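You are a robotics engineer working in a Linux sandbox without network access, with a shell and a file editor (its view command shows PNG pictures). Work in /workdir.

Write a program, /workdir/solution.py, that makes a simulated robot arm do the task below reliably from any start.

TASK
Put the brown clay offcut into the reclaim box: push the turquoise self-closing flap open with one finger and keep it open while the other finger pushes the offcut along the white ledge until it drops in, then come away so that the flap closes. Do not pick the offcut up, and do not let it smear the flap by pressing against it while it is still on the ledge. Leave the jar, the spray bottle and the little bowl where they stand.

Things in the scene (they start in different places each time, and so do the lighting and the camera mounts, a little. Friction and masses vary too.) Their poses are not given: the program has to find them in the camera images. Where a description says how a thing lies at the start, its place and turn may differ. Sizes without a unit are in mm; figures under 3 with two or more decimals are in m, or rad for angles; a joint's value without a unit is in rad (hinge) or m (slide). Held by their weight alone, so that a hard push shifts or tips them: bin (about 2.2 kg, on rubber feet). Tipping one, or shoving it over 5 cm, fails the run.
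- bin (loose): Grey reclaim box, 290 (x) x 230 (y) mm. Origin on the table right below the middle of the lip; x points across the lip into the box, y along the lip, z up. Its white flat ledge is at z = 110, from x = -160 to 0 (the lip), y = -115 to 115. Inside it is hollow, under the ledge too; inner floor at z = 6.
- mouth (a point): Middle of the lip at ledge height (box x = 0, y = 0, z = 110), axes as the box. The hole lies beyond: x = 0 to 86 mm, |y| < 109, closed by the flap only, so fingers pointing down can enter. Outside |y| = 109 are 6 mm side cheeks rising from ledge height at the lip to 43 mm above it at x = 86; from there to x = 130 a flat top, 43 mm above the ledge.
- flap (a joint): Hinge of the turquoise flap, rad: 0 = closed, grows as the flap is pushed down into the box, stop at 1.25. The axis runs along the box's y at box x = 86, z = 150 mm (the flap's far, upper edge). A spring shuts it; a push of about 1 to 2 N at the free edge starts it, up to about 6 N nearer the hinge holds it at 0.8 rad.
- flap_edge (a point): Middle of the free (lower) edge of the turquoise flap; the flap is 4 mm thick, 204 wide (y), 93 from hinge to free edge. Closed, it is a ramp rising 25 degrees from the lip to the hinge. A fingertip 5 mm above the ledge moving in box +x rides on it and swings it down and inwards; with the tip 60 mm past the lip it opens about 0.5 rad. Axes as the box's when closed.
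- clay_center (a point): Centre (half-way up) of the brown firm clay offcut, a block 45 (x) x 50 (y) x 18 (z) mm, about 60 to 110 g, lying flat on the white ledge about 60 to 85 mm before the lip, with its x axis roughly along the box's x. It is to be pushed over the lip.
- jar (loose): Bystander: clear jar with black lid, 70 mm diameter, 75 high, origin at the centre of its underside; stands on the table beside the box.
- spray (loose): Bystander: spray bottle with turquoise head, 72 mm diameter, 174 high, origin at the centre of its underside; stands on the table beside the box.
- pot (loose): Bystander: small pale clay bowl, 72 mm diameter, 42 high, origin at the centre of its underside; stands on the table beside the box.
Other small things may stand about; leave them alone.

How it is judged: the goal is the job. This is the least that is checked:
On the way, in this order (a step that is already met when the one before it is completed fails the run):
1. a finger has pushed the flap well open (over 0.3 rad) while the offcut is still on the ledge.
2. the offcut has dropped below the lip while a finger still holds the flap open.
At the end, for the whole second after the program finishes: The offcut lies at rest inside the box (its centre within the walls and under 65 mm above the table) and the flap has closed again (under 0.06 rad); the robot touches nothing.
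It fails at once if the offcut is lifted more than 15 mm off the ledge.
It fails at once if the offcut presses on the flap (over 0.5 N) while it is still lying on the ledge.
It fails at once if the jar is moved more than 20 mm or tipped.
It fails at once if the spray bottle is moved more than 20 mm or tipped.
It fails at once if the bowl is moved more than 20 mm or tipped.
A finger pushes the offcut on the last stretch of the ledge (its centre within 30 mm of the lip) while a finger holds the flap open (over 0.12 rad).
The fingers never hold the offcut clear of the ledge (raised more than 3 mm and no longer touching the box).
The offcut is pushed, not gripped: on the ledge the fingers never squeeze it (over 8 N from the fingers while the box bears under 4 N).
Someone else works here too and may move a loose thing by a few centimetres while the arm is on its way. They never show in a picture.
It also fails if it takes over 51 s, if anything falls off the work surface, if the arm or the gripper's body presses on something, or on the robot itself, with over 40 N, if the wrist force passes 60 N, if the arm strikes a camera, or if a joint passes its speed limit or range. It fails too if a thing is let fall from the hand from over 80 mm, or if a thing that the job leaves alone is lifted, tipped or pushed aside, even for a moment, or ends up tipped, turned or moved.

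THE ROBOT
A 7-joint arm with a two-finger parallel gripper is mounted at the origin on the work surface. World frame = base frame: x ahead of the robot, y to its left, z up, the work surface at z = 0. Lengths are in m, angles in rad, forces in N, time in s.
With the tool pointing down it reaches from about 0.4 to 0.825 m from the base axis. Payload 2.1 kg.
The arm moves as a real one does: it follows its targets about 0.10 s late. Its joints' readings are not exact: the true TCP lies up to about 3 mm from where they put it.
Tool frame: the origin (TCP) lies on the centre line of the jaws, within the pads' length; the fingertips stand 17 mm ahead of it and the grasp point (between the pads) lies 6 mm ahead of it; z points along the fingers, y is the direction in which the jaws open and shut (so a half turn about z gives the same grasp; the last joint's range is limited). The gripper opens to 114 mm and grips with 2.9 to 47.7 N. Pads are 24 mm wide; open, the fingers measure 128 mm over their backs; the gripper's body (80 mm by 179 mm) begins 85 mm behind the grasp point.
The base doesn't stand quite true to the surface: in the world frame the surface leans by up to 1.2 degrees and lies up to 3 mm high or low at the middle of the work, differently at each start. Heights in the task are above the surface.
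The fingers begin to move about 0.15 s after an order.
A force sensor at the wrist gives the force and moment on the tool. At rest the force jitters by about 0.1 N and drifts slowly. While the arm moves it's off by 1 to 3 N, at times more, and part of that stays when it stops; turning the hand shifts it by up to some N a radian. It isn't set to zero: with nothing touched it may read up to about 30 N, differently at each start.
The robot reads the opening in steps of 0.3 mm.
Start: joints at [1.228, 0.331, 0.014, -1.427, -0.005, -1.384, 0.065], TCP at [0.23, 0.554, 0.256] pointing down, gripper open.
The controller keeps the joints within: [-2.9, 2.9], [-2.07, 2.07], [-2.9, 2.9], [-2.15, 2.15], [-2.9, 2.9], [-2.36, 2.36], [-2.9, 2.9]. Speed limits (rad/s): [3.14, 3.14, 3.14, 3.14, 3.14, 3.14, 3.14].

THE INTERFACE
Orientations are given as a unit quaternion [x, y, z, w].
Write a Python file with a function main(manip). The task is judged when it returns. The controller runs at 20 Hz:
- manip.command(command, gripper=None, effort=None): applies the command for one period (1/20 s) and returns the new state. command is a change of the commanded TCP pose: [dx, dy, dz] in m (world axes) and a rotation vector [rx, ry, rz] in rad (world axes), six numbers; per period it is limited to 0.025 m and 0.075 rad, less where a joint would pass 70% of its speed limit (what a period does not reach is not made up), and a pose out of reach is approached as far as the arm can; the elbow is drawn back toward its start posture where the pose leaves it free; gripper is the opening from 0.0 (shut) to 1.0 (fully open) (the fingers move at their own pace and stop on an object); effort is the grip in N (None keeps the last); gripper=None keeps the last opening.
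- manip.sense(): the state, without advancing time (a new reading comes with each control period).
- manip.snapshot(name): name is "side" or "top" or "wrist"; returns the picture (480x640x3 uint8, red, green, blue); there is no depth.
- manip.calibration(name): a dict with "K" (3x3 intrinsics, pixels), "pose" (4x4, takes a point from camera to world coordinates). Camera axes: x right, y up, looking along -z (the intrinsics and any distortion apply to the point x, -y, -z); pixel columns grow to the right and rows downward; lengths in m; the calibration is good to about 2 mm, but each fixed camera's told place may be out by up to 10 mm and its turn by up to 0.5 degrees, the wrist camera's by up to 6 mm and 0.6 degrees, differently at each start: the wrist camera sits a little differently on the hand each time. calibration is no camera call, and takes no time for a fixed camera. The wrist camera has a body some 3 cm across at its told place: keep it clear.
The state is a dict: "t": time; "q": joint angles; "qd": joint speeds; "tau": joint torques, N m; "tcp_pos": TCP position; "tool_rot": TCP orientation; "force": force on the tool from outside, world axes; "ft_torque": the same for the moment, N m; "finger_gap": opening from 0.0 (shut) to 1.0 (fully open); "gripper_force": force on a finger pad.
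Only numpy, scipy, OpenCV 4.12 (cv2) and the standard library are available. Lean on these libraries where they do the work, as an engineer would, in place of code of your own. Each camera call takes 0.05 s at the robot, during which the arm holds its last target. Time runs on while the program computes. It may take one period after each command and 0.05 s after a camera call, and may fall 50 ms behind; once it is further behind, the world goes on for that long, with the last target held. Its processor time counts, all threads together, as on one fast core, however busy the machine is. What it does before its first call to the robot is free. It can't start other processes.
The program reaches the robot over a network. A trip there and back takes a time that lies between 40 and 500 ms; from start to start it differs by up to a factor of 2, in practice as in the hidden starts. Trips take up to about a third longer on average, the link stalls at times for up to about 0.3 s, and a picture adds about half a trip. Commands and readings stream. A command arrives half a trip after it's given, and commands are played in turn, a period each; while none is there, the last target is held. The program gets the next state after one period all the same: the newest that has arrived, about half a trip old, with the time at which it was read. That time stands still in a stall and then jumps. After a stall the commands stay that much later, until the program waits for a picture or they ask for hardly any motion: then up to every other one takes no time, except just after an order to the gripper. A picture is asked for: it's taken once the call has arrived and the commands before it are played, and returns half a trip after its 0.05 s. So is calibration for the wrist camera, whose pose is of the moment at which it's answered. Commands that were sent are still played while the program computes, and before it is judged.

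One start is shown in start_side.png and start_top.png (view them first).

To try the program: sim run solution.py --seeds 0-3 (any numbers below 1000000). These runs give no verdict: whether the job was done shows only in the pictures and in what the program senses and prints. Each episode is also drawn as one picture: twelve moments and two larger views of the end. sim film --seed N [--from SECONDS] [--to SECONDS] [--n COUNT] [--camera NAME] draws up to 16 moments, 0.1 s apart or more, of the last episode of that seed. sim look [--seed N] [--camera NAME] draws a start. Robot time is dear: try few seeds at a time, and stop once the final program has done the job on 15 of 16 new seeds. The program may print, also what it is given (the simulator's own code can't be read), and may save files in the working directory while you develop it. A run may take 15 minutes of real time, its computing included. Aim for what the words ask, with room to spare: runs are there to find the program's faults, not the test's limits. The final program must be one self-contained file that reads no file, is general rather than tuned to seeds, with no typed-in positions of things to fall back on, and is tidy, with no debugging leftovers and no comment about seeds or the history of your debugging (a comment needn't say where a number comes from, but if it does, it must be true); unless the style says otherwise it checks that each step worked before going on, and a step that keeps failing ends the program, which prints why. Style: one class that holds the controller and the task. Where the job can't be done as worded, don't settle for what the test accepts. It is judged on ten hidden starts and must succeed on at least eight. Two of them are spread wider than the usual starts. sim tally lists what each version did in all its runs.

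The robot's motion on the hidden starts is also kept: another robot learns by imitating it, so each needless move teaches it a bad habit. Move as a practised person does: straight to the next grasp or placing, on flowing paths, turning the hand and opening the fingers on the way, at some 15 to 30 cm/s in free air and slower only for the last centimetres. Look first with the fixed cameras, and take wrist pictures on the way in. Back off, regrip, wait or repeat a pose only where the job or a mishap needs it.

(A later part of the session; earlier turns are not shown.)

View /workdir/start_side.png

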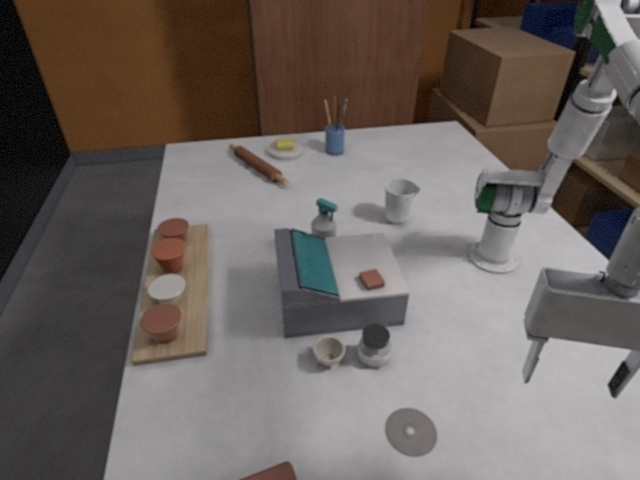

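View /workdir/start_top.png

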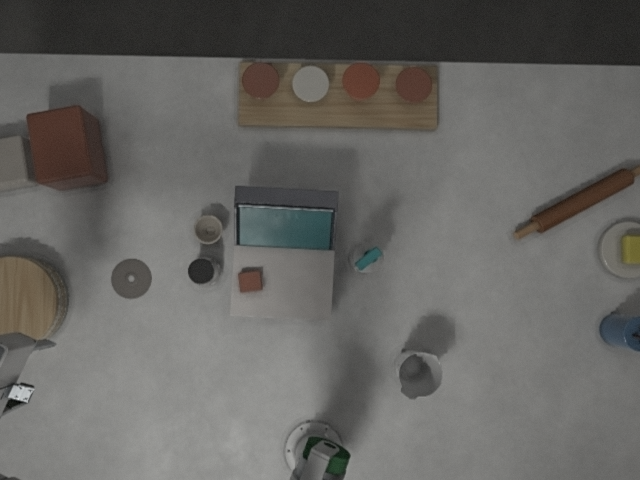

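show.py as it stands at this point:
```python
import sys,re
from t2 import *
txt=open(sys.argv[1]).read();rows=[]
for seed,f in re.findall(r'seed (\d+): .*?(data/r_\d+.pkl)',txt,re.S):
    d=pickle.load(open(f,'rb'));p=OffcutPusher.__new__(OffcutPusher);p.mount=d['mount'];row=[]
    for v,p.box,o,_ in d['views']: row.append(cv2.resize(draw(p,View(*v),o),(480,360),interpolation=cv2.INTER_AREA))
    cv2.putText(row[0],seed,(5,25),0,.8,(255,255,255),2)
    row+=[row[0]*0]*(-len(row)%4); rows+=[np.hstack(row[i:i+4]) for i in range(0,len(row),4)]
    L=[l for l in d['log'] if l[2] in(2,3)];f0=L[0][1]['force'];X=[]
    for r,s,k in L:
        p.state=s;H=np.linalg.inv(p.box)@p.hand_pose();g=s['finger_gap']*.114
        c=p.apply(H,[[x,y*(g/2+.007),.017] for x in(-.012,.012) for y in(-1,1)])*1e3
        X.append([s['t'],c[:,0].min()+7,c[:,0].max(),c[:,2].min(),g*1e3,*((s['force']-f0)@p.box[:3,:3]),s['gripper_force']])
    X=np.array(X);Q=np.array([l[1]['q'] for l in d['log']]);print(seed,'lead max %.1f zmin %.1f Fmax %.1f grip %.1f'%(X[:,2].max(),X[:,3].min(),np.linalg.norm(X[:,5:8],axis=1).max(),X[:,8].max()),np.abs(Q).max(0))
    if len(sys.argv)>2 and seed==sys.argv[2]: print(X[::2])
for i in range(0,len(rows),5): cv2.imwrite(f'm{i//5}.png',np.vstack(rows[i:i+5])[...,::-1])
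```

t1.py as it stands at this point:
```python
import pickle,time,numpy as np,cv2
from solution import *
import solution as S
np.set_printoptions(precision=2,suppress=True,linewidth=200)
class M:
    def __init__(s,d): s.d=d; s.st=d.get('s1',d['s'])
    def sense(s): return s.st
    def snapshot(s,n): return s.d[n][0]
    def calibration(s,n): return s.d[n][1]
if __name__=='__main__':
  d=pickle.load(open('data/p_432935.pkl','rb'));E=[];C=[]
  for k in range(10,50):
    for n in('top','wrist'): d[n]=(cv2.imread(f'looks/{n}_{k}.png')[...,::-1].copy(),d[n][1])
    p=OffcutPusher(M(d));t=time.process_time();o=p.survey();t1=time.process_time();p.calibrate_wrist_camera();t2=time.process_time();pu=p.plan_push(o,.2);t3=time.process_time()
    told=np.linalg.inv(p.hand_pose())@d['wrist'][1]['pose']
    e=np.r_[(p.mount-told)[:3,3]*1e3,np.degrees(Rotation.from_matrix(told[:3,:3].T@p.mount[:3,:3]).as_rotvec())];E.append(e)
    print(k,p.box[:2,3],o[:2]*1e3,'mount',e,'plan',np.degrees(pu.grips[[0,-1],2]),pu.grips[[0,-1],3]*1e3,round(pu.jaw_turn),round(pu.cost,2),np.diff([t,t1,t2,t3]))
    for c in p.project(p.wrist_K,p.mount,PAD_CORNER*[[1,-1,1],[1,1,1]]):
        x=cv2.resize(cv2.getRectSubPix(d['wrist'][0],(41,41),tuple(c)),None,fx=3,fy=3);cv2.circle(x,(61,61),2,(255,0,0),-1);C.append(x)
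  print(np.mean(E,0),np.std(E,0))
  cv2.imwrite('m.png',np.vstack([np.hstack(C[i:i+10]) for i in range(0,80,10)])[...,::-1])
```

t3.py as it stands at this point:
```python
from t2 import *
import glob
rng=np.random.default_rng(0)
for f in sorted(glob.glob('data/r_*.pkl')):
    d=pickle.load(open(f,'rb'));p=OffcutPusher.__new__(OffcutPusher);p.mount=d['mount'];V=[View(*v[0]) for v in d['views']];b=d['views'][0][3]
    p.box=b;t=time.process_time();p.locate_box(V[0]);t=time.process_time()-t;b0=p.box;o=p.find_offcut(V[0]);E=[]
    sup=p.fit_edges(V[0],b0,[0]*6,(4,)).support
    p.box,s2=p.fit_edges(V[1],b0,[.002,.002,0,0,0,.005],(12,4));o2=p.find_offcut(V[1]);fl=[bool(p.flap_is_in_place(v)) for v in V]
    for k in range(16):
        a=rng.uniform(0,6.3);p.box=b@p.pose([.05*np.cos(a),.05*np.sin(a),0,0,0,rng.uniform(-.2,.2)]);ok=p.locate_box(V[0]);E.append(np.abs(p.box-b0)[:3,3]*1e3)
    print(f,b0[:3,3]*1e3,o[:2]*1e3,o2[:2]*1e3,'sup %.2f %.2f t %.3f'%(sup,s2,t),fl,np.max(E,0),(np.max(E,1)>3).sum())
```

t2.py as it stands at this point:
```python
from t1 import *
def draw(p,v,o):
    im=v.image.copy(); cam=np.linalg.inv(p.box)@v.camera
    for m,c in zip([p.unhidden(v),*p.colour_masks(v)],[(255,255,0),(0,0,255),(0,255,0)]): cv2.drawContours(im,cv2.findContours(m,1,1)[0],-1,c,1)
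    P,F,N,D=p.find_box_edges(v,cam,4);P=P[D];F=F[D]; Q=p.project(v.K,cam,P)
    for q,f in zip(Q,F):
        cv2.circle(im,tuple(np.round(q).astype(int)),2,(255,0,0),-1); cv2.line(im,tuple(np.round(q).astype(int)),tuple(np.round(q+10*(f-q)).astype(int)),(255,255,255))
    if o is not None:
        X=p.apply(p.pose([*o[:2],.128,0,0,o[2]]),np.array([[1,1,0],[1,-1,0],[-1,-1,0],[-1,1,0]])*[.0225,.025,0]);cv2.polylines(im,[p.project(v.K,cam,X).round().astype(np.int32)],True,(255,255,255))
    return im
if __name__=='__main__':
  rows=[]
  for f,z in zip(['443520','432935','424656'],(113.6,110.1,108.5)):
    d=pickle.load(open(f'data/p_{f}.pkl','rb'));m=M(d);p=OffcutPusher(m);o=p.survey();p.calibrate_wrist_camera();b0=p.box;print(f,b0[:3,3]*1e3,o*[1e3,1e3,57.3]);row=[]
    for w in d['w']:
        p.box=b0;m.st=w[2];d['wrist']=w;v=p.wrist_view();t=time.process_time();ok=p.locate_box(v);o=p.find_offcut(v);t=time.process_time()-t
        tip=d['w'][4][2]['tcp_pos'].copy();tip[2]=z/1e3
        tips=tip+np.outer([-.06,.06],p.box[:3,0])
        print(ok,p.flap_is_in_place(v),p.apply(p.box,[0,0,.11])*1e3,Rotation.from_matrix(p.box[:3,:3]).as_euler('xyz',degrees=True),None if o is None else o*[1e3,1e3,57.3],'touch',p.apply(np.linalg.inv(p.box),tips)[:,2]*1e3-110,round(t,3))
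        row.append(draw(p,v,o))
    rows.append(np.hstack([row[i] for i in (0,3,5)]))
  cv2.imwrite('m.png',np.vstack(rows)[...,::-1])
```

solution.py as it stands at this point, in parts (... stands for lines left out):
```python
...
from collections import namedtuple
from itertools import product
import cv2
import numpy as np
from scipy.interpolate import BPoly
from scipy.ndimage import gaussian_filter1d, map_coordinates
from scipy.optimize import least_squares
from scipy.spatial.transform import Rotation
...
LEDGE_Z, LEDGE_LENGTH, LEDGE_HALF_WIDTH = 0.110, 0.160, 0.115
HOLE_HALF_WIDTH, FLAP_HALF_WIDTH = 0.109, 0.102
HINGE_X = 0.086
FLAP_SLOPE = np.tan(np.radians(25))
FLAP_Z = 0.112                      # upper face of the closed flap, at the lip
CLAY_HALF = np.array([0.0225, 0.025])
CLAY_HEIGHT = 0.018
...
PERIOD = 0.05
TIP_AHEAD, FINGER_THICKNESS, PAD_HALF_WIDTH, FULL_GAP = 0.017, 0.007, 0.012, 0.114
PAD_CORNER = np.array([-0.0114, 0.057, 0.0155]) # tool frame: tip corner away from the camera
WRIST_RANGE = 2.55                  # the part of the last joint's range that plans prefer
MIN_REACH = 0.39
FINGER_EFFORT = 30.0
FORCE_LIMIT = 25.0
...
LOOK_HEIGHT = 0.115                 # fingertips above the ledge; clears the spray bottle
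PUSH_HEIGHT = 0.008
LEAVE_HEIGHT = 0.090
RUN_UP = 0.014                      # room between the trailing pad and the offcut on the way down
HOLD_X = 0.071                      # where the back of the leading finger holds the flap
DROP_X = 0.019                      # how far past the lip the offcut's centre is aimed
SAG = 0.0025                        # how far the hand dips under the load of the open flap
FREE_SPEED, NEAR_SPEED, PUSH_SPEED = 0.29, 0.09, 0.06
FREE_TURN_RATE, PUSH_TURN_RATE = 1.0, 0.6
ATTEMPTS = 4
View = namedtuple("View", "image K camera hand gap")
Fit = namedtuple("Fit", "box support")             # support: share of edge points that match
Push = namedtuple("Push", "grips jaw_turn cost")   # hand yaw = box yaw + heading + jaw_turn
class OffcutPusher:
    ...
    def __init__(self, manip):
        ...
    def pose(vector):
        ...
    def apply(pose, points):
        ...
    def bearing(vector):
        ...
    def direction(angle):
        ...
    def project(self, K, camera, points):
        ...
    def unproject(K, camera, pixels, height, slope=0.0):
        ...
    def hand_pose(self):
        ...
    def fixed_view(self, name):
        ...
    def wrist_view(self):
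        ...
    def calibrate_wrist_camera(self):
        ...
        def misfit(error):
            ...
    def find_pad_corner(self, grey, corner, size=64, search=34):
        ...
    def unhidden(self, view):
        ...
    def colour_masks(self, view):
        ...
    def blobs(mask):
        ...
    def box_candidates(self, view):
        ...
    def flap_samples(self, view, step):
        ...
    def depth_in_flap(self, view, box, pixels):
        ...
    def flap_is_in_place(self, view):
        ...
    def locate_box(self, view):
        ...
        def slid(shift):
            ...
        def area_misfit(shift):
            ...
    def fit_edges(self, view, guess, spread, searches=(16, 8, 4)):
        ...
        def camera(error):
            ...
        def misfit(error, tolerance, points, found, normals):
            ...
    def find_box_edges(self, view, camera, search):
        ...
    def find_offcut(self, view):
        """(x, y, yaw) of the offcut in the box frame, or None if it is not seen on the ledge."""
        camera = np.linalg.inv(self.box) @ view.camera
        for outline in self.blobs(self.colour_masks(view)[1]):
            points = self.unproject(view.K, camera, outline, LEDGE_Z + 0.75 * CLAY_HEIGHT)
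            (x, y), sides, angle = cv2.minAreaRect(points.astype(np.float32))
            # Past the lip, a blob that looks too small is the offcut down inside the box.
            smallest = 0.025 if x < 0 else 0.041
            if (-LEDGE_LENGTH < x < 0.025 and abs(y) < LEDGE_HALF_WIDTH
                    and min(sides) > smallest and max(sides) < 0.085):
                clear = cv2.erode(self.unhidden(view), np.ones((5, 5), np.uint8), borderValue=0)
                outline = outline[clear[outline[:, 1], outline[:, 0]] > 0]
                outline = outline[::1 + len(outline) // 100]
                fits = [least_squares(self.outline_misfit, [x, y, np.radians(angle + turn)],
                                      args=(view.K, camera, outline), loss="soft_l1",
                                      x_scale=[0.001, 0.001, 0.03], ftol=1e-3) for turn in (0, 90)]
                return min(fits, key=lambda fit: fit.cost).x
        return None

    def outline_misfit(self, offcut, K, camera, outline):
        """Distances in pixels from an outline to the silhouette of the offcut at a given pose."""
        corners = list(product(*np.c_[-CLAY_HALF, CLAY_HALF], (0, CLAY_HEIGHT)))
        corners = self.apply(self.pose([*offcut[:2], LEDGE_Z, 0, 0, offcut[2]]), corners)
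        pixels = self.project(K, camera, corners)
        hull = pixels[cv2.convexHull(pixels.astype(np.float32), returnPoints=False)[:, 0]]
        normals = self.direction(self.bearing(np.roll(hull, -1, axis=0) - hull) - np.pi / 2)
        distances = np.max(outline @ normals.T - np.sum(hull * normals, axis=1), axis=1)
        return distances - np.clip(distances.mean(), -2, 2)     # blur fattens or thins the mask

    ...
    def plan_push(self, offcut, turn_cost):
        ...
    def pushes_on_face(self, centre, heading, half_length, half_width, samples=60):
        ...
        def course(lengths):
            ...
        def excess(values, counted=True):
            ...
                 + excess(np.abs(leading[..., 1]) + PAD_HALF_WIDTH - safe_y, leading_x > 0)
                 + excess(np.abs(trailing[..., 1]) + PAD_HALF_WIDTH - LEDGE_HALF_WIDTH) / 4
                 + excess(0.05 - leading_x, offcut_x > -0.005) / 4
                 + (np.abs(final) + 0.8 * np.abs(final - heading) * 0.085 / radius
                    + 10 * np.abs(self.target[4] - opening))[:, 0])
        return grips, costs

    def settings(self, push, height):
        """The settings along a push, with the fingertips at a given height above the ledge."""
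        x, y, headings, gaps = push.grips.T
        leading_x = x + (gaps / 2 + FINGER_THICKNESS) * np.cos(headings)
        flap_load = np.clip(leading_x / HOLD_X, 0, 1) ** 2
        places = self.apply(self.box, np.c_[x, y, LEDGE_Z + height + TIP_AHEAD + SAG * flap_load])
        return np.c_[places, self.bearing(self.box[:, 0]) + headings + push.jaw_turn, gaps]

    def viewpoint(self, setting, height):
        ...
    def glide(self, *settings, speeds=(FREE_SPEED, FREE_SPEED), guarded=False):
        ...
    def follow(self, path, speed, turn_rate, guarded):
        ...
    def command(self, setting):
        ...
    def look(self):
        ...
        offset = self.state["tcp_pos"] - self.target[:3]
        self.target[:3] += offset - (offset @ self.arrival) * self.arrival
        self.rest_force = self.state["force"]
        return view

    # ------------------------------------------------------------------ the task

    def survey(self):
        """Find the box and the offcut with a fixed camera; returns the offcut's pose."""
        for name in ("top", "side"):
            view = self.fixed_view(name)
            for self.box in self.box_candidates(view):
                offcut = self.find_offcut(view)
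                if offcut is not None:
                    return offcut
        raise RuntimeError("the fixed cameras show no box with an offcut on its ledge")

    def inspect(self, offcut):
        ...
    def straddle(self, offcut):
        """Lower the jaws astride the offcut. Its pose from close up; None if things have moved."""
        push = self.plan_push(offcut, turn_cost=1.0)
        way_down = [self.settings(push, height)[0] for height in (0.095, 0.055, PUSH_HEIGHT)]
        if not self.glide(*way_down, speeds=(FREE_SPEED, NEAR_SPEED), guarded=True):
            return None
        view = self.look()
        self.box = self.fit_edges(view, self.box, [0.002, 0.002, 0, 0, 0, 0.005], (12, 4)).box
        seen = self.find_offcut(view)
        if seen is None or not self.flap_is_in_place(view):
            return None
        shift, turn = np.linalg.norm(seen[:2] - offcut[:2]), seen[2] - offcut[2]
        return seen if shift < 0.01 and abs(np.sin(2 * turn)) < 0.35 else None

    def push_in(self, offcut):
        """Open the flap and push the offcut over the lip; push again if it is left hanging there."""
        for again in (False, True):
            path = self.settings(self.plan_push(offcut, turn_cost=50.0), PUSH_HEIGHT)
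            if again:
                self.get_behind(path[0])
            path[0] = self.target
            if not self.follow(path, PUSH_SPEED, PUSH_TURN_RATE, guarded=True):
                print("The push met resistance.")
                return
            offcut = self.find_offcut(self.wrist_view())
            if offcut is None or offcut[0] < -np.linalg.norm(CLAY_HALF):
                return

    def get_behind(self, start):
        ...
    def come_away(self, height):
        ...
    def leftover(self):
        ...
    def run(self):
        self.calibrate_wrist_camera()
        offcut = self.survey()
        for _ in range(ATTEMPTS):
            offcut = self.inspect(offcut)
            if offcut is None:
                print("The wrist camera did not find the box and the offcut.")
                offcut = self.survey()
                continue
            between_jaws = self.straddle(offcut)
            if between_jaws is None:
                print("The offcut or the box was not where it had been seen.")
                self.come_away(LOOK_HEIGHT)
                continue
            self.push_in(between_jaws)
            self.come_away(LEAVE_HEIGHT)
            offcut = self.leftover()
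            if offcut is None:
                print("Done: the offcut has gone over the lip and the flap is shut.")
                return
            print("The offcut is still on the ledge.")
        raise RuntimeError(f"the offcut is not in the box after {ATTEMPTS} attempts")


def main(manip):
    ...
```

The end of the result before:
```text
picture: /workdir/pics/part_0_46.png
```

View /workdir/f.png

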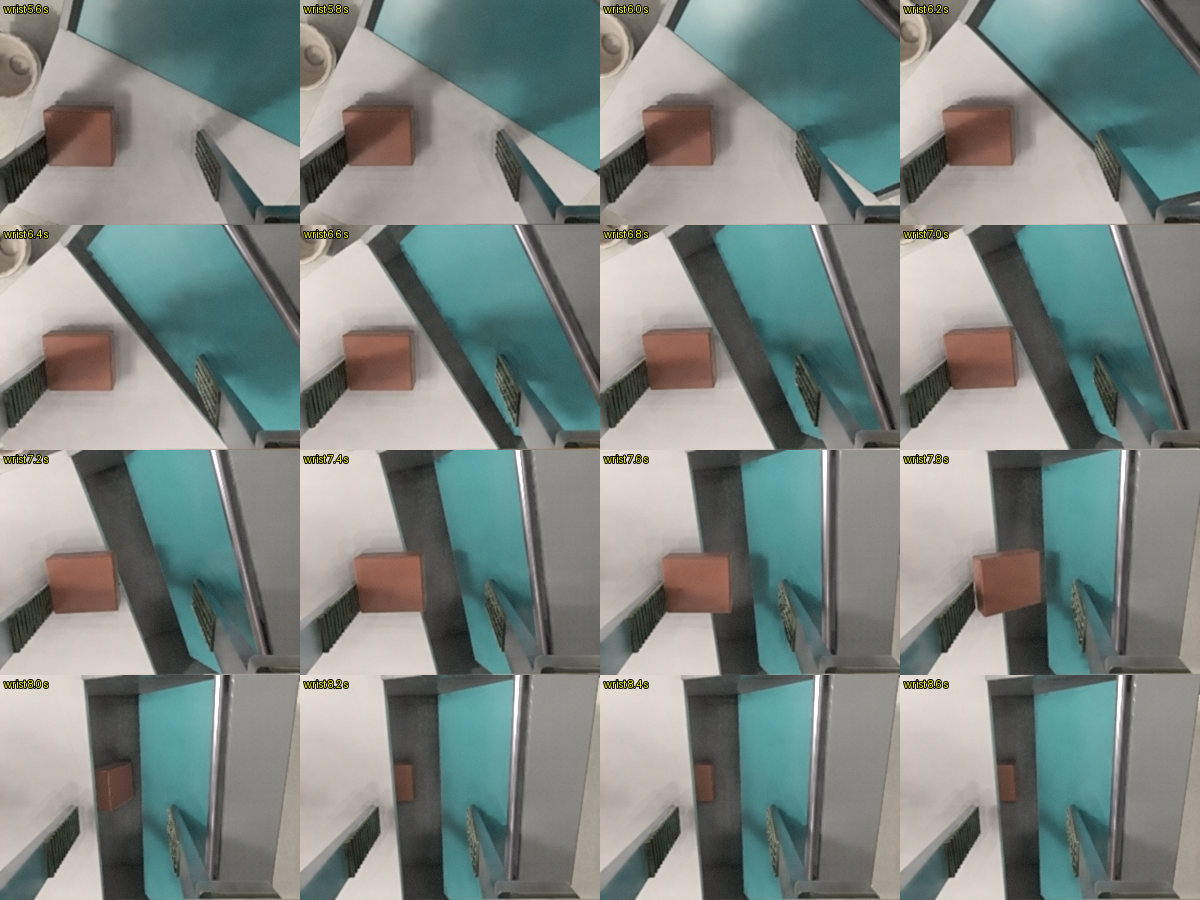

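```bash
cd /workdir; python3 - <<'E'
s=open('solution.py').read()
a='''            offcut = self.find_offcut(self.wrist_view())
'''
assert s.count(a)==1
s=s.replace(a,a+'''            if offcut is not None:      # it may have been caught in the act of falling
                offcut = self.find_offcut(self.wrist_view())
''')
open('solution.py','w').write(s)
E
cat > fa.py <<'E'
_i=Dev.inspect
def inspect(s,o):
    first=not s.views
    if first: s.box=s.box@s.pose([.025,-.03,0,0,0,.1])
    o=_i(s,o)
    return o+[-.005,.025,0] if first else o
Dev.inspect=inspect
E
cat > fb.py <<'E'
_f=Dev.follow
def follow(s,path,speed,turn_rate,guarded):
    if len(s.views)==2: path=path[:-19]
    return _f(s,path,speed,turn_rate,guarded)
Dev.follow=follow
E
cat > fc.py <<'E'
_p=Dev.push_in
def push_in(s,o): return _p(s,o+[0,.024*(len(s.views)==2),0])
Dev.push_in=push_in
E
(for x in a:20 b:36 c:11; do cat solution.py devtail.py f${x%:*}.py > dev_${x%:*}.py; sim run dev_${x%:*}.py --seeds ${x#*:}; done) | tee o.txt; python3 show.py o.txt
python3 - <<'E'
from t2 import *
for f in ['443520','432935','424656']:
    p=OffcutPusher(M(pickle.load(open(f'data/p_{f}.pkl','rb'))));v=p.fixed_view('side')
    for p.box in p.box_candidates(v): o=p.find_offcut(v);print(p.box[:2,3]*1e3,p.bearing(p.box[:,0]),o if o is None else o*[1e3,1e3,57.3])
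E
```

View /workdir/m0.png

```text
seed 20: ran (14.43 s, 0.05 s of it while the program computed)
  peaks (forces smoothed over 0.04 s; joint_speed as a share of its limit): {'wrist_N': 7.75, 'joint_speed': 0.33}
  printed:
       box [547.8 -63.1   0. ] [0.  0.  0.2] clay [-92.3 -10.3  -1. ]
       plan [-1.  0.] [114.   69.3] 0 0.11
    look t=3.79 [ 0.  -0.8  0.4]
       box [550.2 -57.4   0.9] [-0.  -0.2  0.7] clay [-91.7  -9.4  -1.3]
       plan [-1.3  0. ] [114.   69.7] 0 0.11
    look t=5.47 [ 1.  -1.5 -0.2]
       box [550.1 -54.6   0.9] [-0.  -0.2  1.1] clay [-91.9 -10.5  -2.2]
    The offcut or the box was not where it had been seen.
       plan [-1.3  0. ] [114.   69.7] 0 0.02
    look t=7.54 [0.5 0.1 0.5]
       box [550.1 -56.8   2.5] [-0.8 -0.7  0.9] clay [-91.2 -10.7  -1.1]
       plan [-1.1  0. ] [114.   68.2] 0 0.02
    look t=9.03 [-0.7  0.2 -0.6]
       box [550.9 -56.8   2.5] [-0.8 -0.7  1. ] clay [-91.5  -9.7  -2.2]
       plan [-2.2  0. ] [114.   68.5] 0 0.93
    look t=11.76 [-3.8 -0.4 -2.8]
       box [550.9 -56.8   2.5] [-0.8 -0.7  1. ] clay None
    look t=13.10 [-0.1 -0.1 -0.9]
       box [550.9 -56.8   2.5] [-0.8 -0.7  1. ] clay None
    Done: the offcut has gone over the lip and the flap is shut.
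    data/r_441851.pkl
seed 20 drawn, picture: /workdir/pics/film_16_20.png
1 run
seed 36: ran (12.23 s)
  peaks (forces smoothed over 0.04 s; joint_speed as a share of its limit): {'wrist_N': 7.2, 'joint_speed': 0.23}
  printed:
       box [541.3  -9.6   0. ] [ 0.   0.  -2.8] clay [-92.4 -18.1 -22. ]
       plan [-22.   0.] [114.   68.1] 0 0.31
    look t=3.38 [ 1.4 -3.   2.7]
       box [544.5  -3.2   2.5] [ 0.2  0.  -2.5] clay [-91.6 -18.3 -21.9]
       plan [-21.9   0. ] [114.   69.4] 0 0.31
    look t=4.85 [ 1.9 -2.3 -0.2]
       box [543.7  -4.5   2.5] [ 0.2  0.  -2.6] clay [-91.7 -18.7 -21.3]
       plan [-21.3   0. ] [114.   69.4] 0 0.69
    look t=7.12 [-4.7  0.3 -2.6]
       box [543.7  -4.5   2.5] [ 0.2  0.  -2.6] clay [-22.5 -23.4  -1.2]
    look t=7.28 [-4.6  0.3 -2.6]
       box [543.7  -4.5   2.5] [ 0.2  0.  -2.6] clay [-22.  -23.5  -1.7]
       plan [-1.7  0. ] [102.  69.] 0 1.61
    look t=9.51 [-5.4  0.4 -2.8]
       box [543.7  -4.5   2.5] [ 0.2  0.  -2.6] clay None
    look t=10.90 [ 0.1  0.9 -0.2]
       box [543.7  -4.5   2.5] [ 0.2  0.  -2.6] clay None
    Done: the offcut has gone over the lip and the flap is shut.
    data/r_470208.pkl
seed 36 drawn, picture: /workdir/pics/film_17_36.png
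1 run
seed 11: ran (16.67 s)
  peaks (forces smoothed over 0.04 s; joint_speed as a share of its limit): {'wrist_N': 7.86, 'joint_speed': 0.29}
  printed:
       box [501.2  22.5   0. ] [  0.    0.  -13.3] clay [-76.1 -10.3  13.2]
       plan [13.2  0. ] [114.   66.7] 0 0.26
    look t=3.13 [ 0.7 -1.3  4.4]
       box [516.3  24.7  -2.3] [ -0.2  -0.6 -12.9] clay [-76.7 -11.   13.2]
       plan [13.2  0. ] [114.   67.3] 0 0.19
    look t=4.87 [ 1.9 -0.1  0.1]
       box [513.9  22.5  -2.3] [ -0.2  -0.6 -13.2] clay [-77.2 -10.6  11.9]
       plan [11.9  0. ] [114.   65.8] 0 1.52
    look t=7.61 [-5.1  1.  -3. ]
       box [513.9  22.5  -2.3] [ -0.2  -0.6 -13.2] clay None
    look t=8.95 [-0.1  0.6  0.1]
       box [513.9  22.5  -2.3] [ -0.2  -0.6 -13.2] clay [-45.7 -20.9  13.2]
    The offcut is still on the ledge.
       plan [13.2  0. ] [102.   68.9] 0 0.59
    look t=10.40 [-0.5 -0.9  0.3]
       box [515.3  22.1  -2.1] [ -0.3  -1.2 -13.3] clay [-43.1 -21.3  14. ]
       plan [14.  0.] [102.   68.3] 0 0.21
    look t=11.88 [ 1.6 -0.8  1.2]
       box [514.4  21.4  -2.1] [ -0.3  -1.1 -13.2] clay [-43.7 -20.   13.5]
       plan [13.5  0. ] [102.   68.9] 0 0.5
    look t=13.90 [-6.9  3.8 -2.1]
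       box [514.4  21.4  -2.1] [ -0.3  -1.1 -13.2] clay None
    look t=15.32 [-2.1  0.1  0.2]
       box [514.4  21.4  -2.1] [ -0.3  -1.1 -13.2] clay None
    Done: the offcut has gone over the lip and the flap is shut.
    data/r_419414.pkl
seed 11 drawn, picture: /workdir/pics/film_18_11.png
1 run
20 lead max -3.4 zmin 115.8 Fmax 2.4 grip 0.0 [1.23 0.38 0.43 1.88 0.09 1.38 1.88]
36 lead max 65.1 zmin 116.6 Fmax 6.5 grip 2.6 [1.23 0.37 0.44 1.88 0.07 1.38 1.56]
11 lead max 66.3 zmin 115.4 Fmax 9.0 grip 2.7 [1.23 0.34 0.4  1.91 0.08 1.38 1.49]
[519.87  10.98] 0.22932428547926198 [-72.17 -71.21 114.29]
[603.62  30.53] -2.912268368110531 None
[563.22  19.39] -0.2021577620287704 [-92.81  22.39  19.71]
[647.46   2.12] 2.9394348915610227 None
[536.54   7.44] 0.041612432987084516 [-97.15  60.67 135.29]
[622.46  11.01] -3.0999802206027085 None
```

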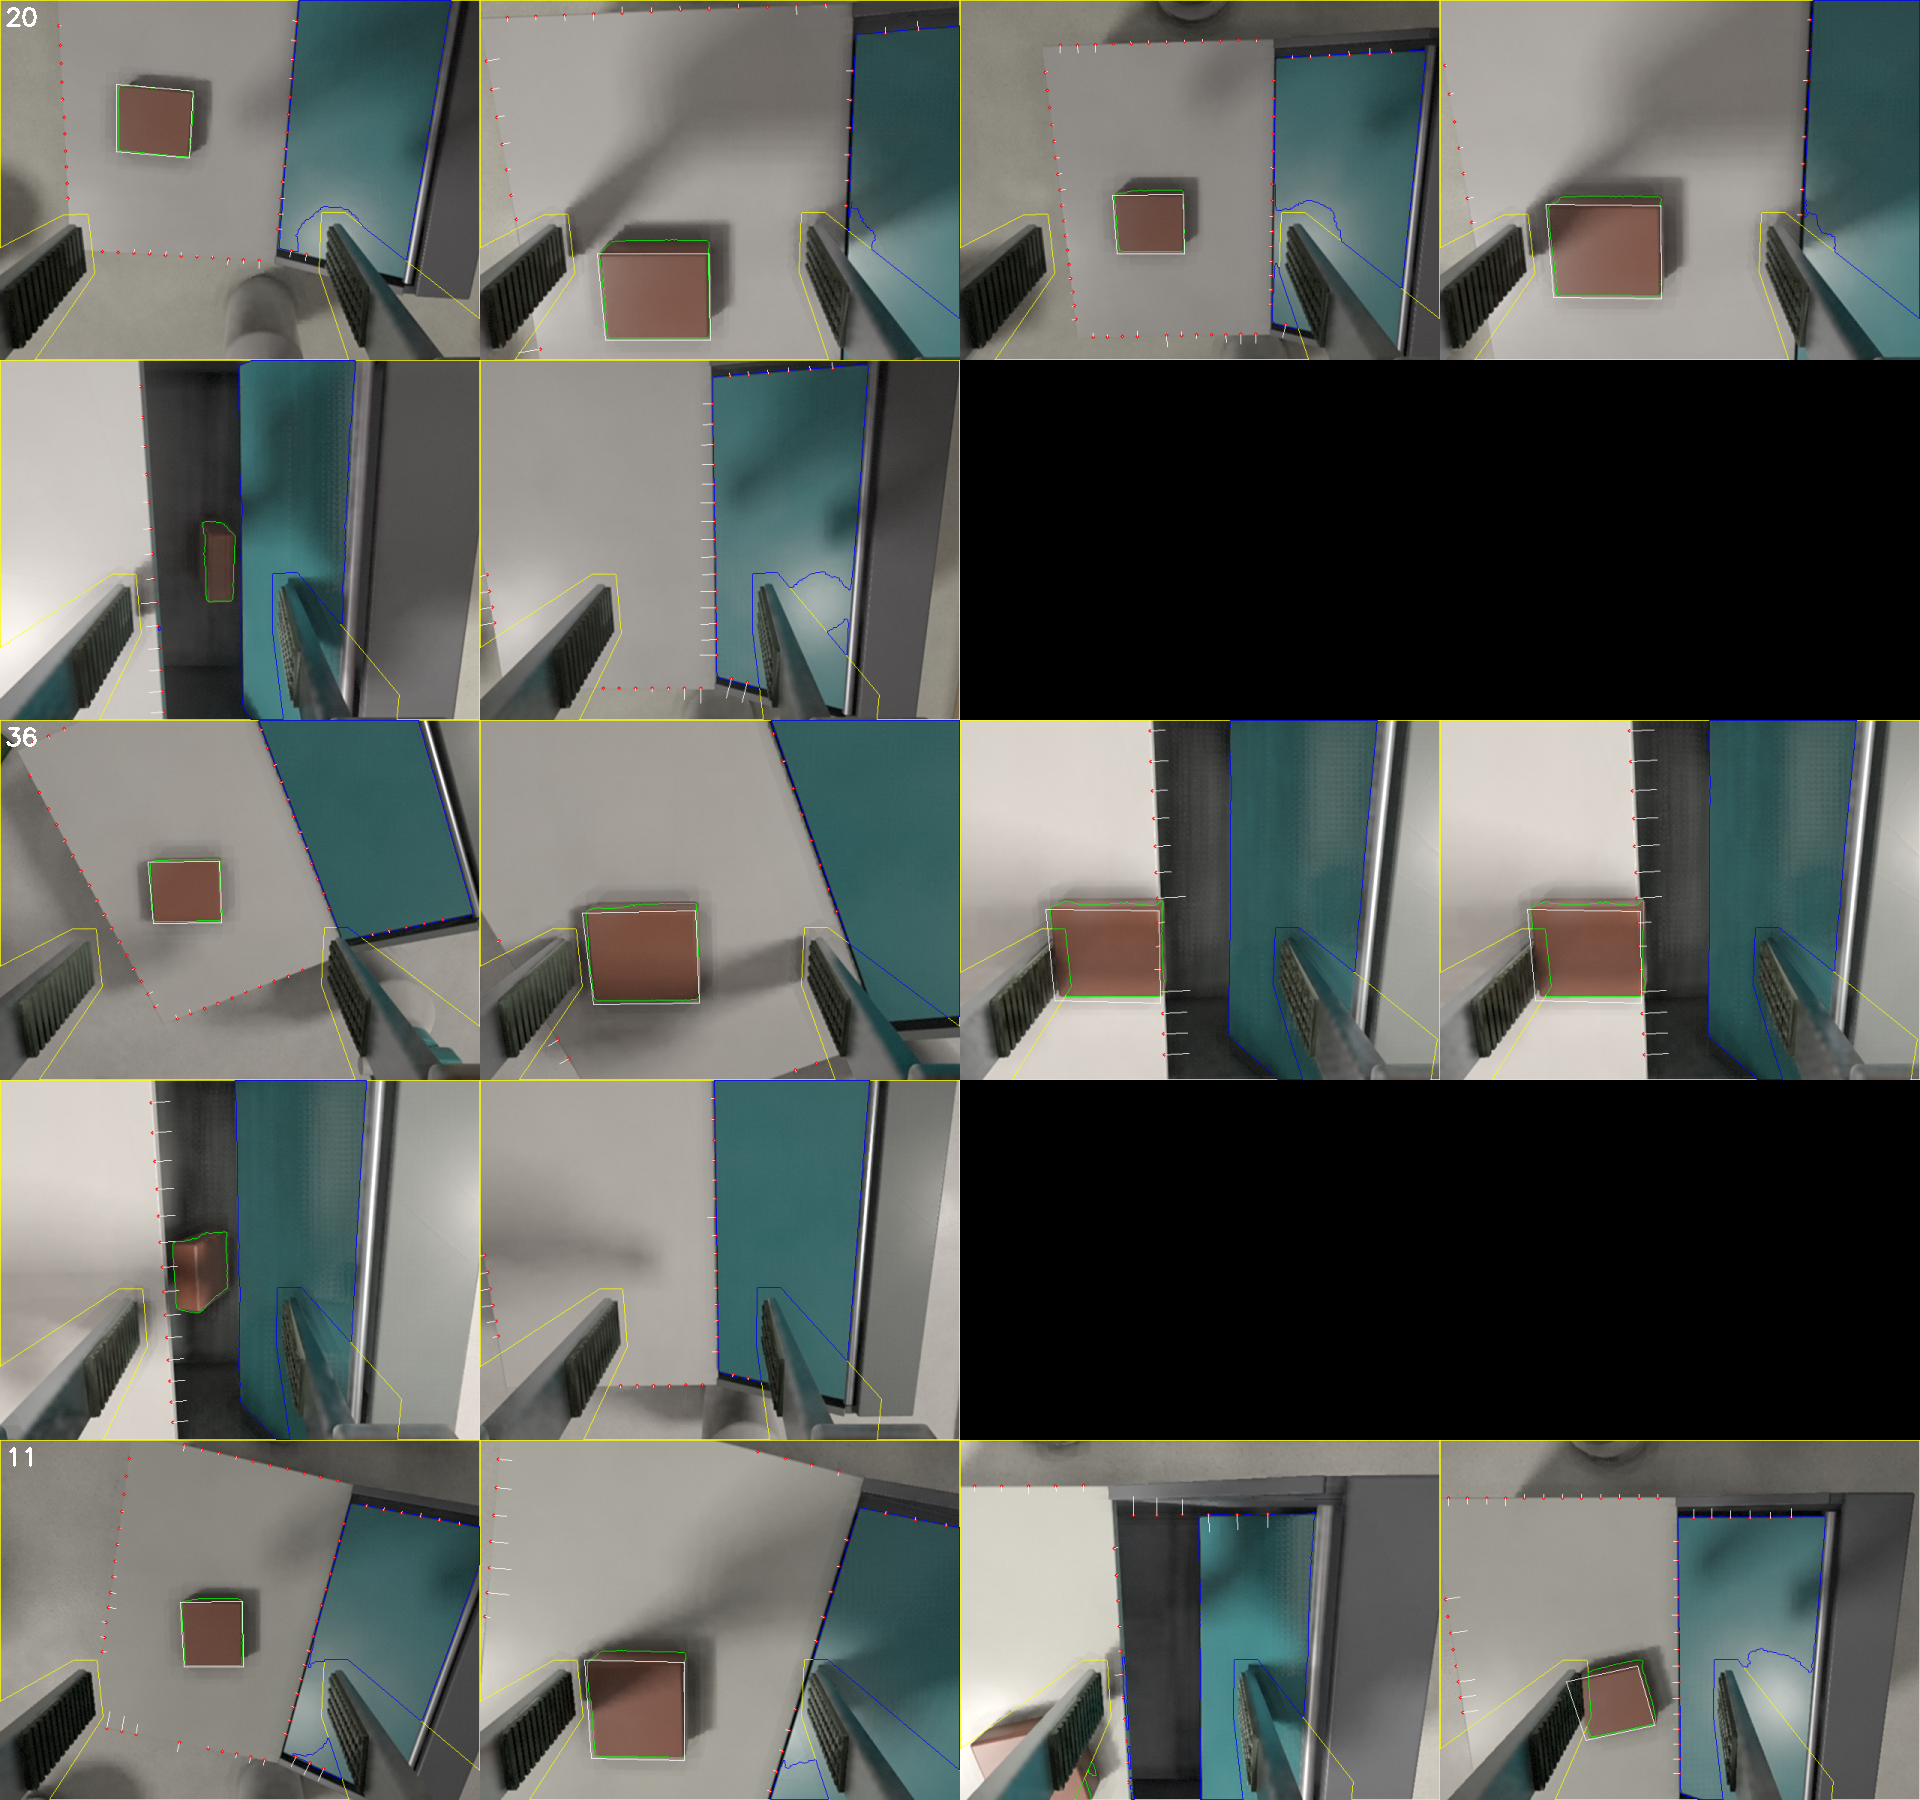

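```bash
cd /workdir; cat > t4.py <<'E'
from t2 import *
import glob
d=pickle.load(open('data/r_419414.pkl','rb'));im=cv2.GaussianBlur(d['views'][2][0][0],(5,5),0)
for q in [(455,30),(465,35),(450,50),(470,140),(440,60),(420,20),(470,8),(400,100),(200,100)]: print(q,im[q])
for f in sorted(glob.glob('data/r_*.pkl')):
    d=pickle.load(open(f,'rb'));p=OffcutPusher.__new__(OffcutPusher);p.mount=d['mount'];out=[]
    for v,b,o,_ in d['views'][:2]:
        v=View(*v);r,g,bl=cv2.split(cv2.GaussianBlur(v.image,(3,3),0).astype('f'));w=r-np.maximum(g,bl)
        px=np.mgrid[:640,:480].reshape(2,-1).T;X=p.unproject(v.K,np.linalg.inv(b)@v.camera,px,.12);D=np.linalg.norm(X-o[:2],axis=1);W=w[px[:,1],px[:,0]]
        led=(D>.042)&(X[:,0]<-.005)&(X[:,0]>-.15)&(abs(X[:,1])<.1)&(p.unhidden(v)[px[:,1],px[:,0]]>0)
        out+=[np.percentile(W[D<.018],[1,50]),np.percentile(W[led],[50,99.5])]
    print(f,*out)
for k in range(10,50):
    bl,g,r=cv2.split(cv2.imread(f'looks/wrist_{k}.png').astype('f'));print(np.median(r-np.maximum(g,bl)),end=' ')
E
python3 t4.py
```

```text
(455, 30) [210 207 199]
(465, 35) [148 150 144]
(450, 50) [153 155 149]
(470, 140) [177 136 122]
(440, 60) [158 160 154]
(420, 20) [210 189 180]
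(470, 8) [243 238 229]
(400, 100) [164 166 160]
(200, 100) [214 211 200]
data/r_419414.pkl [31. 33.] [2. 3.] [19. 36.] [2. 4.]
data/r_424656.pkl [35. 36.] [4. 4.] [34. 36.] [3. 4.]
data/r_432935.pkl [38. 40.] [5. 5.] [35. 38.] [4. 6.]
data/r_439364.pkl [40. 42.] [4. 5.] [37. 38.] [3. 5.]
data/r_440360.pkl [35. 38.] [6. 7.] [37. 41.] [7. 8.]
data/r_441390.pkl [36. 37.] [3. 4.] [28. 32.] [3. 4.]
data/r_441851.pkl [33. 35.] [4. 5.] [31. 36.] [5. 6.]
data/r_442954.pkl [34. 35.] [6. 6.] [31. 33.] [5. 6.]
data/r_443520.pkl [37. 38.] [1. 2.] [37. 39.] [1. 2.]
data/r_446759.pkl [36. 37.] [3. 3.] [33. 34.] [3. 4.]
data/r_464665.pkl [42. 44.] [5. 6.] [28. 43.] [5. 5.]
data/r_470208.pkl [39. 40.] [5. 6.] [33. 41.] [5. 6.]
6.0 3.0 2.0 4.0 4.0 3.0 1.0 3.0 7.0 8.0 4.0 5.0 2.0 7.0 5.0 6.0 4.0 1.0 3.0 5.0 3.0 1.0 4.0 2.0 2.0 3.0 4.0 2.0 8.0 6.0 2.0 2.0 4.0 4.0 0.0 5.0 4.0 3.0 7.0 6.0
```

```bash
cd /workdir; cat > t5.py <<'E'
from t2 import *
import glob
for R in (1,50,80):
  E=[]
  for f in sorted(glob.glob('data/r_*.pkl')):
    d=pickle.load(open(f,'rb'));p=OffcutPusher.__new__(OffcutPusher);p.mount=d['mount']
    v,p.box,o,_=d['views'][1];v=View(*v);c=p.project(v.K,np.linalg.inv(p.box)@v.camera,[[*o[:2],.128]])[0]
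    for off in ([-65,60],[0,80]):
        y,x=np.mgrid[:480,:640];a=np.exp(-((x-c[0]-off[0])**2+(y-c[1]-off[1])**2)/R**2)[...,None]
        o2=p.find_offcut(v._replace(image=(v.image*(1-a)+a*[243,238,229]).astype('uint8')))
        E.append([99,99] if o2 is None else [1e3*np.linalg.norm((o2-o)[:2]),abs((np.degrees(o2[2]-o[2])+45)%90-45)])
  print(R,np.median(E,0),np.max(E,0))
E
python3 t5.py; python3 - <<'E'
s=open('solution.py').read()
def rep(a,b,n=1):
    global s
    assert s.count(a)==n,(a,s.count(a))
    s=s.replace(a,b)
rep('''                clear = cv2.erode(self.unhidden(view), np.ones((5, 5), np.uint8), borderValue=0)
                outline = outline[clear[outline[:, 1], outline[:, 0]] > 0]
                outline = outline[::1 + len(outline) // 100]
''','''                outline = self.true_outline(view, outline)
''')
rep('''    def outline_misfit(''','''    def true_outline(self, view, outline):
        """Up to 100 points of a brown blob's outline, leaving out cuts by fingers or by glare."""
        kernel = np.ones((7, 7), np.uint8)
        redness = cv2.blur(view.image[..., 0].astype(np.float32) - view.image[..., 1], (3, 3))
        sharp = cv2.morphologyEx(redness, cv2.MORPH_GRADIENT, kernel) > 12
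        clear = cv2.erode(self.unhidden(view), kernel, borderValue=0) > 0
        keep = (sharp & clear)[outline[:, 1], outline[:, 0]]
        if keep.sum() > 20:
            outline = outline[keep]
        return outline[::1 + len(outline) // 100]

    def outline_misfit(''')
open('solution.py','w').write(s)
E
python3 t5.py; python3 t1.py | cut -c1-40,85-130| head -8; python3 t3.py | cut -c1-130; awk 'length>100' solution.py; sed -n '1,75p' solution.py
```

```text
1 [0. 0.] [0. 0.]
50 [0.2  0.25] [1.3  0.94]
80 [0.67 0.68] [3.62 2.57]
1 [0.09 0.07] [1.53 0.34]
50 [0.48 0.24] [1.45 0.84]
80 [1.25 0.48] [12.76  1.92]
10 [ 0.57 -0.03] [-105.85   -5.41] mount[-44.5   0. ] [114.    66.47] 0 0.74 [0.02 0.0
11 [0.52 0.  ] [-75.79 -10.6 ] mount [ 451  0.  ] [114.    66.42] 0 0.25 [0.02 0.01 0.
12 [0.6  0.18] [-97.6   15.48] mount [-299  0.  ] [114.    67.35] 0 0.68 [0.01 0.01 0.
13 [0.61 0.12] [-69.98  39.91] mount [-0.01   0.  ] [114.    66.03] 0 0.43 [0.02 0.01 
14 [0.6  0.01] [-98.22  74.01] mount [ 1.65   0.  ] [114.    69.59] 0 0.3 [0.01 0.01 0
15 [0.57 0.06] [-112.56   54.86] mount [50.59   0.  ] [114.   68.5] 0 0.85 [0.01 0.01 
16 [ 0.55 -0.12] [-117.6    -8.29] mount[-24.35   0.  ] [114.    69.58] 0 0.35 [0.01 0
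17 [ 0.54 -0.13] [-73.81 -65.4 ] mount [3.53  0.  ] [114.    66.12] 0 0.82 [0.02 0.01 
data/r_419414.pkl [516.31  24.71  -2.27] [-76.68 -11.03] [-77.15 -10.61] sup 0.88 0.75 t 0.031 [True, True, False, True, True, Tru
data/r_424656.pkl [539.1   13.77  -1.78] [-98.34  55.67] [-97.82  55.72] sup 1.00 0.96 t 0.026 [True, True, False, True] [0.07 0.0
data/r_432935.pkl [551.23   7.96  -0.85] [-93.36  20.97] [-93.27  21.43] sup 1.00 0.92 t 0.024 [True, True, False, True] [0.03 0.0
data/r_439364.pkl [504.11 -89.97  -0.36] [-121.65  -75.84] [-121.45  -75.75] sup 1.00 1.00 t 0.022 [True, True, False, True] [0.02
data/r_440360.pkl [520.85 -45.73   0.41] [-66.84  68.69] [-65.76  69.03] sup 1.00 0.90 t 0.024 [True, True, False, True] [0.05 0.0
data/r_441390.pkl [ 559.55 -116.87    1.18] [-97.89 -54.91] [-96.92 -56.13] sup 1.00 1.00 t 0.023 [True, True, False, True] [0.03 
data/r_441851.pkl [550.23 -57.4    0.9 ] [-91.7   -9.41] [-91.95 -10.08] sup 1.00 0.93 t 0.027 [True, True, True, True, False, Tru
data/r_442954.pkl [558.6  -23.87   3.09] [-77.99 -58.67] [-78.4  -58.76] sup 1.00 1.00 t 0.023 [True, True, False, True] [0.02 0.0
data/r_443520.pkl [519.16  10.33   1.38] [-67.66 -69.23] [-67.88 -69.3 ] sup 1.00 1.00 t 0.032 [True, True, False, True] [0.02 0.0
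data/r_446759.pkl [557.84  -6.81  -0.68] [-82.25 -14.98] [-82.68 -13.82] sup 1.00 0.95 t 0.027 [True, True, False, True] [0.06 0.0
data/r_464665.pkl [495.79 118.3   -1.96] [-98.23  71.46] [-98.21  72.22] sup 1.00 0.95 t 0.029 [True, True, False, True] [0.03 0.0
data/r_470208.pkl [544.45  -3.25   2.53] [-91.65 -18.32] [-91.34 -17.98] sup 1.00 0.60 t 0.029 [True, True, False, False, False, T
        # Each edge runs with its own surface on the left, and names the colour that falls across it.
            edges.append((*[[0, ledge_y, LEDGE_Z], [-LEDGE_LENGTH, ledge_y, LEDGE_Z]][::side], contrast))
        """Open the flap and push the offcut over the lip; push again if it is left hanging there."""
        """The offcut's pose if it is still on the ledge; None if it is gone and the flap is shut."""
"""Push the clay offcut into the reclaim box while the other finger holds the flap open.

The open jaws come down astride the offcut, square to one of its faces. As the hand advances,
the leading finger rides onto the flap and opens it, and the trailing pad pushes the offcut.
Once the flap is wide open the jaws narrow at the pace of the push, so that the leading finger
stays put, short of the hinge, until the offcut has dropped.

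Poses are 4x4 matrices. A "grip" is (x, y, heading, gap) in the box frame: the place of the TCP,
the direction from the trailing to the leading finger, and the opening of the jaws. A "setting" is
(x, y, z, yaw, gap) in the world, for a hand that points down; yaw is the bearing of the tool's y.
"""
from collections import namedtuple
from itertools import product

import cv2
import numpy as np
from scipy.interpolate import BPoly
from scipy.ndimage import gaussian_filter1d, map_coordinates
from scipy.optimize import least_squares
from scipy.spatial.transform import Rotation

# The box and the offcut, in the box frame.
LEDGE_Z, LEDGE_LENGTH, LEDGE_HALF_WIDTH = 0.110, 0.160, 0.115
HOLE_HALF_WIDTH, FLAP_HALF_WIDTH = 0.109, 0.102
HINGE_X = 0.086
FLAP_SLOPE = np.tan(np.radians(25))
FLAP_Z = 0.112                      # upper face of the closed flap, at the lip
CLAY_HALF = np.array([0.0225, 0.025])
CLAY_HEIGHT = 0.018

# The robot.
PERIOD = 0.05
TIP_AHEAD, FINGER_THICKNESS, PAD_HALF_WIDTH, FULL_GAP = 0.017, 0.007, 0.012, 0.114
PAD_CORNER = np.array([-0.0114, 0.057, 0.0155]) # tool frame: tip corner away from the camera
WRIST_RANGE = 2.55                  # the part of the last joint's range that plans prefer
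MIN_REACH = 0.39
FINGER_EFFORT = 30.0
FORCE_LIMIT = 25.0

# The motion.
LOOK_HEIGHT = 0.115                 # fingertips above the ledge; clears the spray bottle
PUSH_HEIGHT = 0.008
LEAVE_HEIGHT = 0.090
RUN_UP = 0.014                      # room between the trailing pad and the offcut on the way down
HOLD_X = 0.071                      # where the back of the leading finger holds the flap
DROP_X = 0.019                      # how far past the lip the offcut's centre is aimed
SAG = 0.0025                        # how far the hand dips under the load of the open flap
FREE_SPEED, NEAR_SPEED, PUSH_SPEED = 0.29, 0.09, 0.06
FREE_TURN_RATE, PUSH_TURN_RATE = 1.0, 0.6
ATTEMPTS = 4

View = namedtuple("View", "image K camera hand gap")
Fit = namedtuple("Fit", "box support")             # support: share of edge points that match
Push = namedtuple("Push", "grips jaw_turn cost")   # hand yaw = box yaw + heading + jaw_turn


class OffcutPusher:
    """The controller and the task."""

    def __init__(self, manip):
        self.manip = manip
        self.state = manip.sense()
        self.orientation = Rotation.from_quat(self.state["tool_rot"])       # as commanded
        self.target = np.r_[self.state["tcp_pos"], self.bearing(self.hand_pose()[:, 1]), FULL_GAP]
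        self.arrival = np.zeros(3)          # the direction in which the last move ended
        self.rest_force = self.state["force"]
        self.box = None                     # the box's pose in the world
        self.wrist_K = None
        self.mount = None                   # the wrist camera's pose on the hand

    # ------------------------------------------------------------------ geometry

    @staticmethod
    def pose(vector):
        """Pose from a translation and a rotation vector."""
```

```bash
cd /workdir; python3 - <<'E'
s=open('solution.py').read()
def rep(a,b,n=1):
    global s
    assert s.count(a)==n,(a,s.count(a))
    s=s.replace(a,b)
rep('''                outline = self.true_outline(view, outline)
''','''                clear = cv2.erode(self.unhidden(view), np.ones((5, 5), np.uint8), borderValue=0)
                outline = outline[clear[outline[:, 1], outline[:, 0]] > 0]
                outline = outline[::1 + len(outline) // 100]
''')
s=s[:s.index("    def true_outline(")]+s[s.index("    def outline_misfit("):]
rep('''        if seen is None or not self.flap_is_in_place(view):
''','''        finger_on_flap = self.leading_x(push)[0] > 0.015
        if seen is None or not (finger_on_flap or self.flap_is_in_place(view)):
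''')
rep('''    def settings(self''','''    @staticmethod
    def leading_x(push):
        """How far past the lip the back of the leading finger is, along a push."""
        x, _, headings, gaps = push.grips.T
        return x + (gaps / 2 + FINGER_THICKNESS) * np.cos(headings)

    def settings(self''')
rep('''        leading_x = x + (gaps / 2 + FINGER_THICKNESS) * np.cos(headings)
        flap_load = np.clip(leading_x /''','''        flap_load = np.clip(self.leading_x(push) /''')
rep("0.0155]) #","0.0155])    #")
rep("# Each edge runs with its own surface on the left, and names the colour that falls across it.","# Each edge has its own surface on its left, and names the colour that falls across it.")
rep('''            edges.append((*[[0, ledge_y, LEDGE_Z], [-LEDGE_LENGTH, ledge_y, LEDGE_Z]][::side], contrast))
            edges.append((*[[flap_end, flap_y, FLAP_Z + FLAP_SLOPE * flap_end],
                            [0, flap_y, FLAP_Z]][::side], cyan))
''','''            ledge_side = [0, ledge_y, LEDGE_Z], [-LEDGE_LENGTH, ledge_y, LEDGE_Z]
            flap_side = [flap_end, flap_y, FLAP_Z + FLAP_SLOPE * flap_end], [0, flap_y, FLAP_Z]
            edges += [(*ledge_side[::side], contrast), (*flap_side[::side], cyan)]
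''')
rep("push again if it is left hanging there.","push again if it stays there.")
rep("The offcut's pose if it is still on the ledge; None if it is gone and the flap is shut.","The offcut's pose if it is still on the ledge; None if it is gone and the flap shut.")
rep('''                if offcut is not None:
                    return offcut
        raise RuntimeError("the fixed''','''                if offcut is not None:
                    self.report(name, offcut)
                    return offcut
        raise RuntimeError("the fixed''')
rep('''            between_jaws = self.straddle''','''            self.report("wrist", offcut)
            between_jaws = self.straddle''')
rep('''    def survey(self''','''    def report(self, camera, offcut):
        print(f"{camera} camera: box at ({self.box[0, 3]:.3f}, {self.box[1, 3]:.3f}), "
              f"offcut at ({offcut[0]:.3f}, {offcut[1]:.3f}) on it.")

    def survey(self''')
open('solution.py','w').write(s)
E
awk 'length>100' solution.py; sim run solution.py --seeds 1000-1005 | tee fin1.txt
```

```text
seed 1000: ran (11.02 s)
  peaks (forces smoothed over 0.04 s; joint_speed as a share of its limit): {'wrist_N': 7.79, 'joint_speed': 0.33}
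  printed:
    top camera: box at (0.563, -0.091), offcut at (-0.115, -0.056) on it.
    wrist camera: box at (0.561, -0.092), offcut at (-0.113, -0.057) on it.
    Done: the offcut has gone over the lip and the flap is shut.
seed 1001: ran (11.34 s)
  peaks (forces smoothed over 0.04 s; joint_speed as a share of its limit): {'wrist_N': 7.79, 'joint_speed': 0.31}
  printed:
    top camera: box at (0.536, -0.208), offcut at (-0.094, 0.031) on it.
    wrist camera: box at (0.539, -0.202), offcut at (-0.098, 0.026) on it.
    Done: the offcut has gone over the lip and the flap is shut.
seed 1002: ran (10.57 s, 0.06 s of it while the program computed)
  peaks (forces smoothed over 0.04 s; joint_speed as a share of its limit): {'wrist_N': 6.74, 'joint_speed': 0.41}
  printed:
    top camera: box at (0.507, -0.126), offcut at (-0.087, -0.040) on it.
    wrist camera: box at (0.504, -0.117), offcut at (-0.084, -0.040) on it.
    Done: the offcut has gone over the lip and the flap is shut.
seed 1003: ran (10.62 s, 0.05 s of it while the program computed)
  peaks (forces smoothed over 0.04 s; joint_speed as a share of its limit): {'wrist_N': 7.58, 'joint_speed': 0.21}
  printed:
    top camera: box at (0.637, -0.052), offcut at (-0.072, -0.065) on it.
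    wrist camera: box at (0.635, -0.052), offcut at (-0.072, -0.065) on it.
    Done: the offcut has gone over the lip and the flap is shut.
seed 1004: ran (11.16 s)
  peaks (forces smoothed over 0.04 s; joint_speed as a share of its limit): {'wrist_N': 7.63, 'joint_speed': 0.36}
  printed:
    top camera: box at (0.577, -0.102), offcut at (-0.110, 0.039) on it.
    wrist camera: box at (0.587, -0.088), offcut at (-0.111, 0.038) on it.
    Done: the offcut has gone over the lip and the flap is shut.
seed 1005: ran (10.39 s)
  peaks (forces smoothed over 0.04 s; joint_speed as a share of its limit): {'wrist_N': 7.47, 'joint_speed': 0.24}
  printed:
    top camera: box at (0.606, -0.031), offcut at (-0.086, -0.043) on it.
    wrist camera: box at (0.618, -0.019), offcut at (-0.086, -0.043) on it.
    Done: the offcut has gone over the lip and the flap is shut.
seed 1000 drawn, picture: /workdir/pics/film_24_1000.png
seed 1001 drawn, picture: /workdir/pics/film_24_1001.png
seed 1002 drawn, picture: /workdir/pics/film_24_1002.png
seed 1003 drawn, picture: /workdir/pics/film_24_1003.png
seed 1004 drawn, picture: /workdir/pics/film_24_1004.png
seed 1005 drawn, picture: /workdir/pics/film_24_1005.png
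6 run
```

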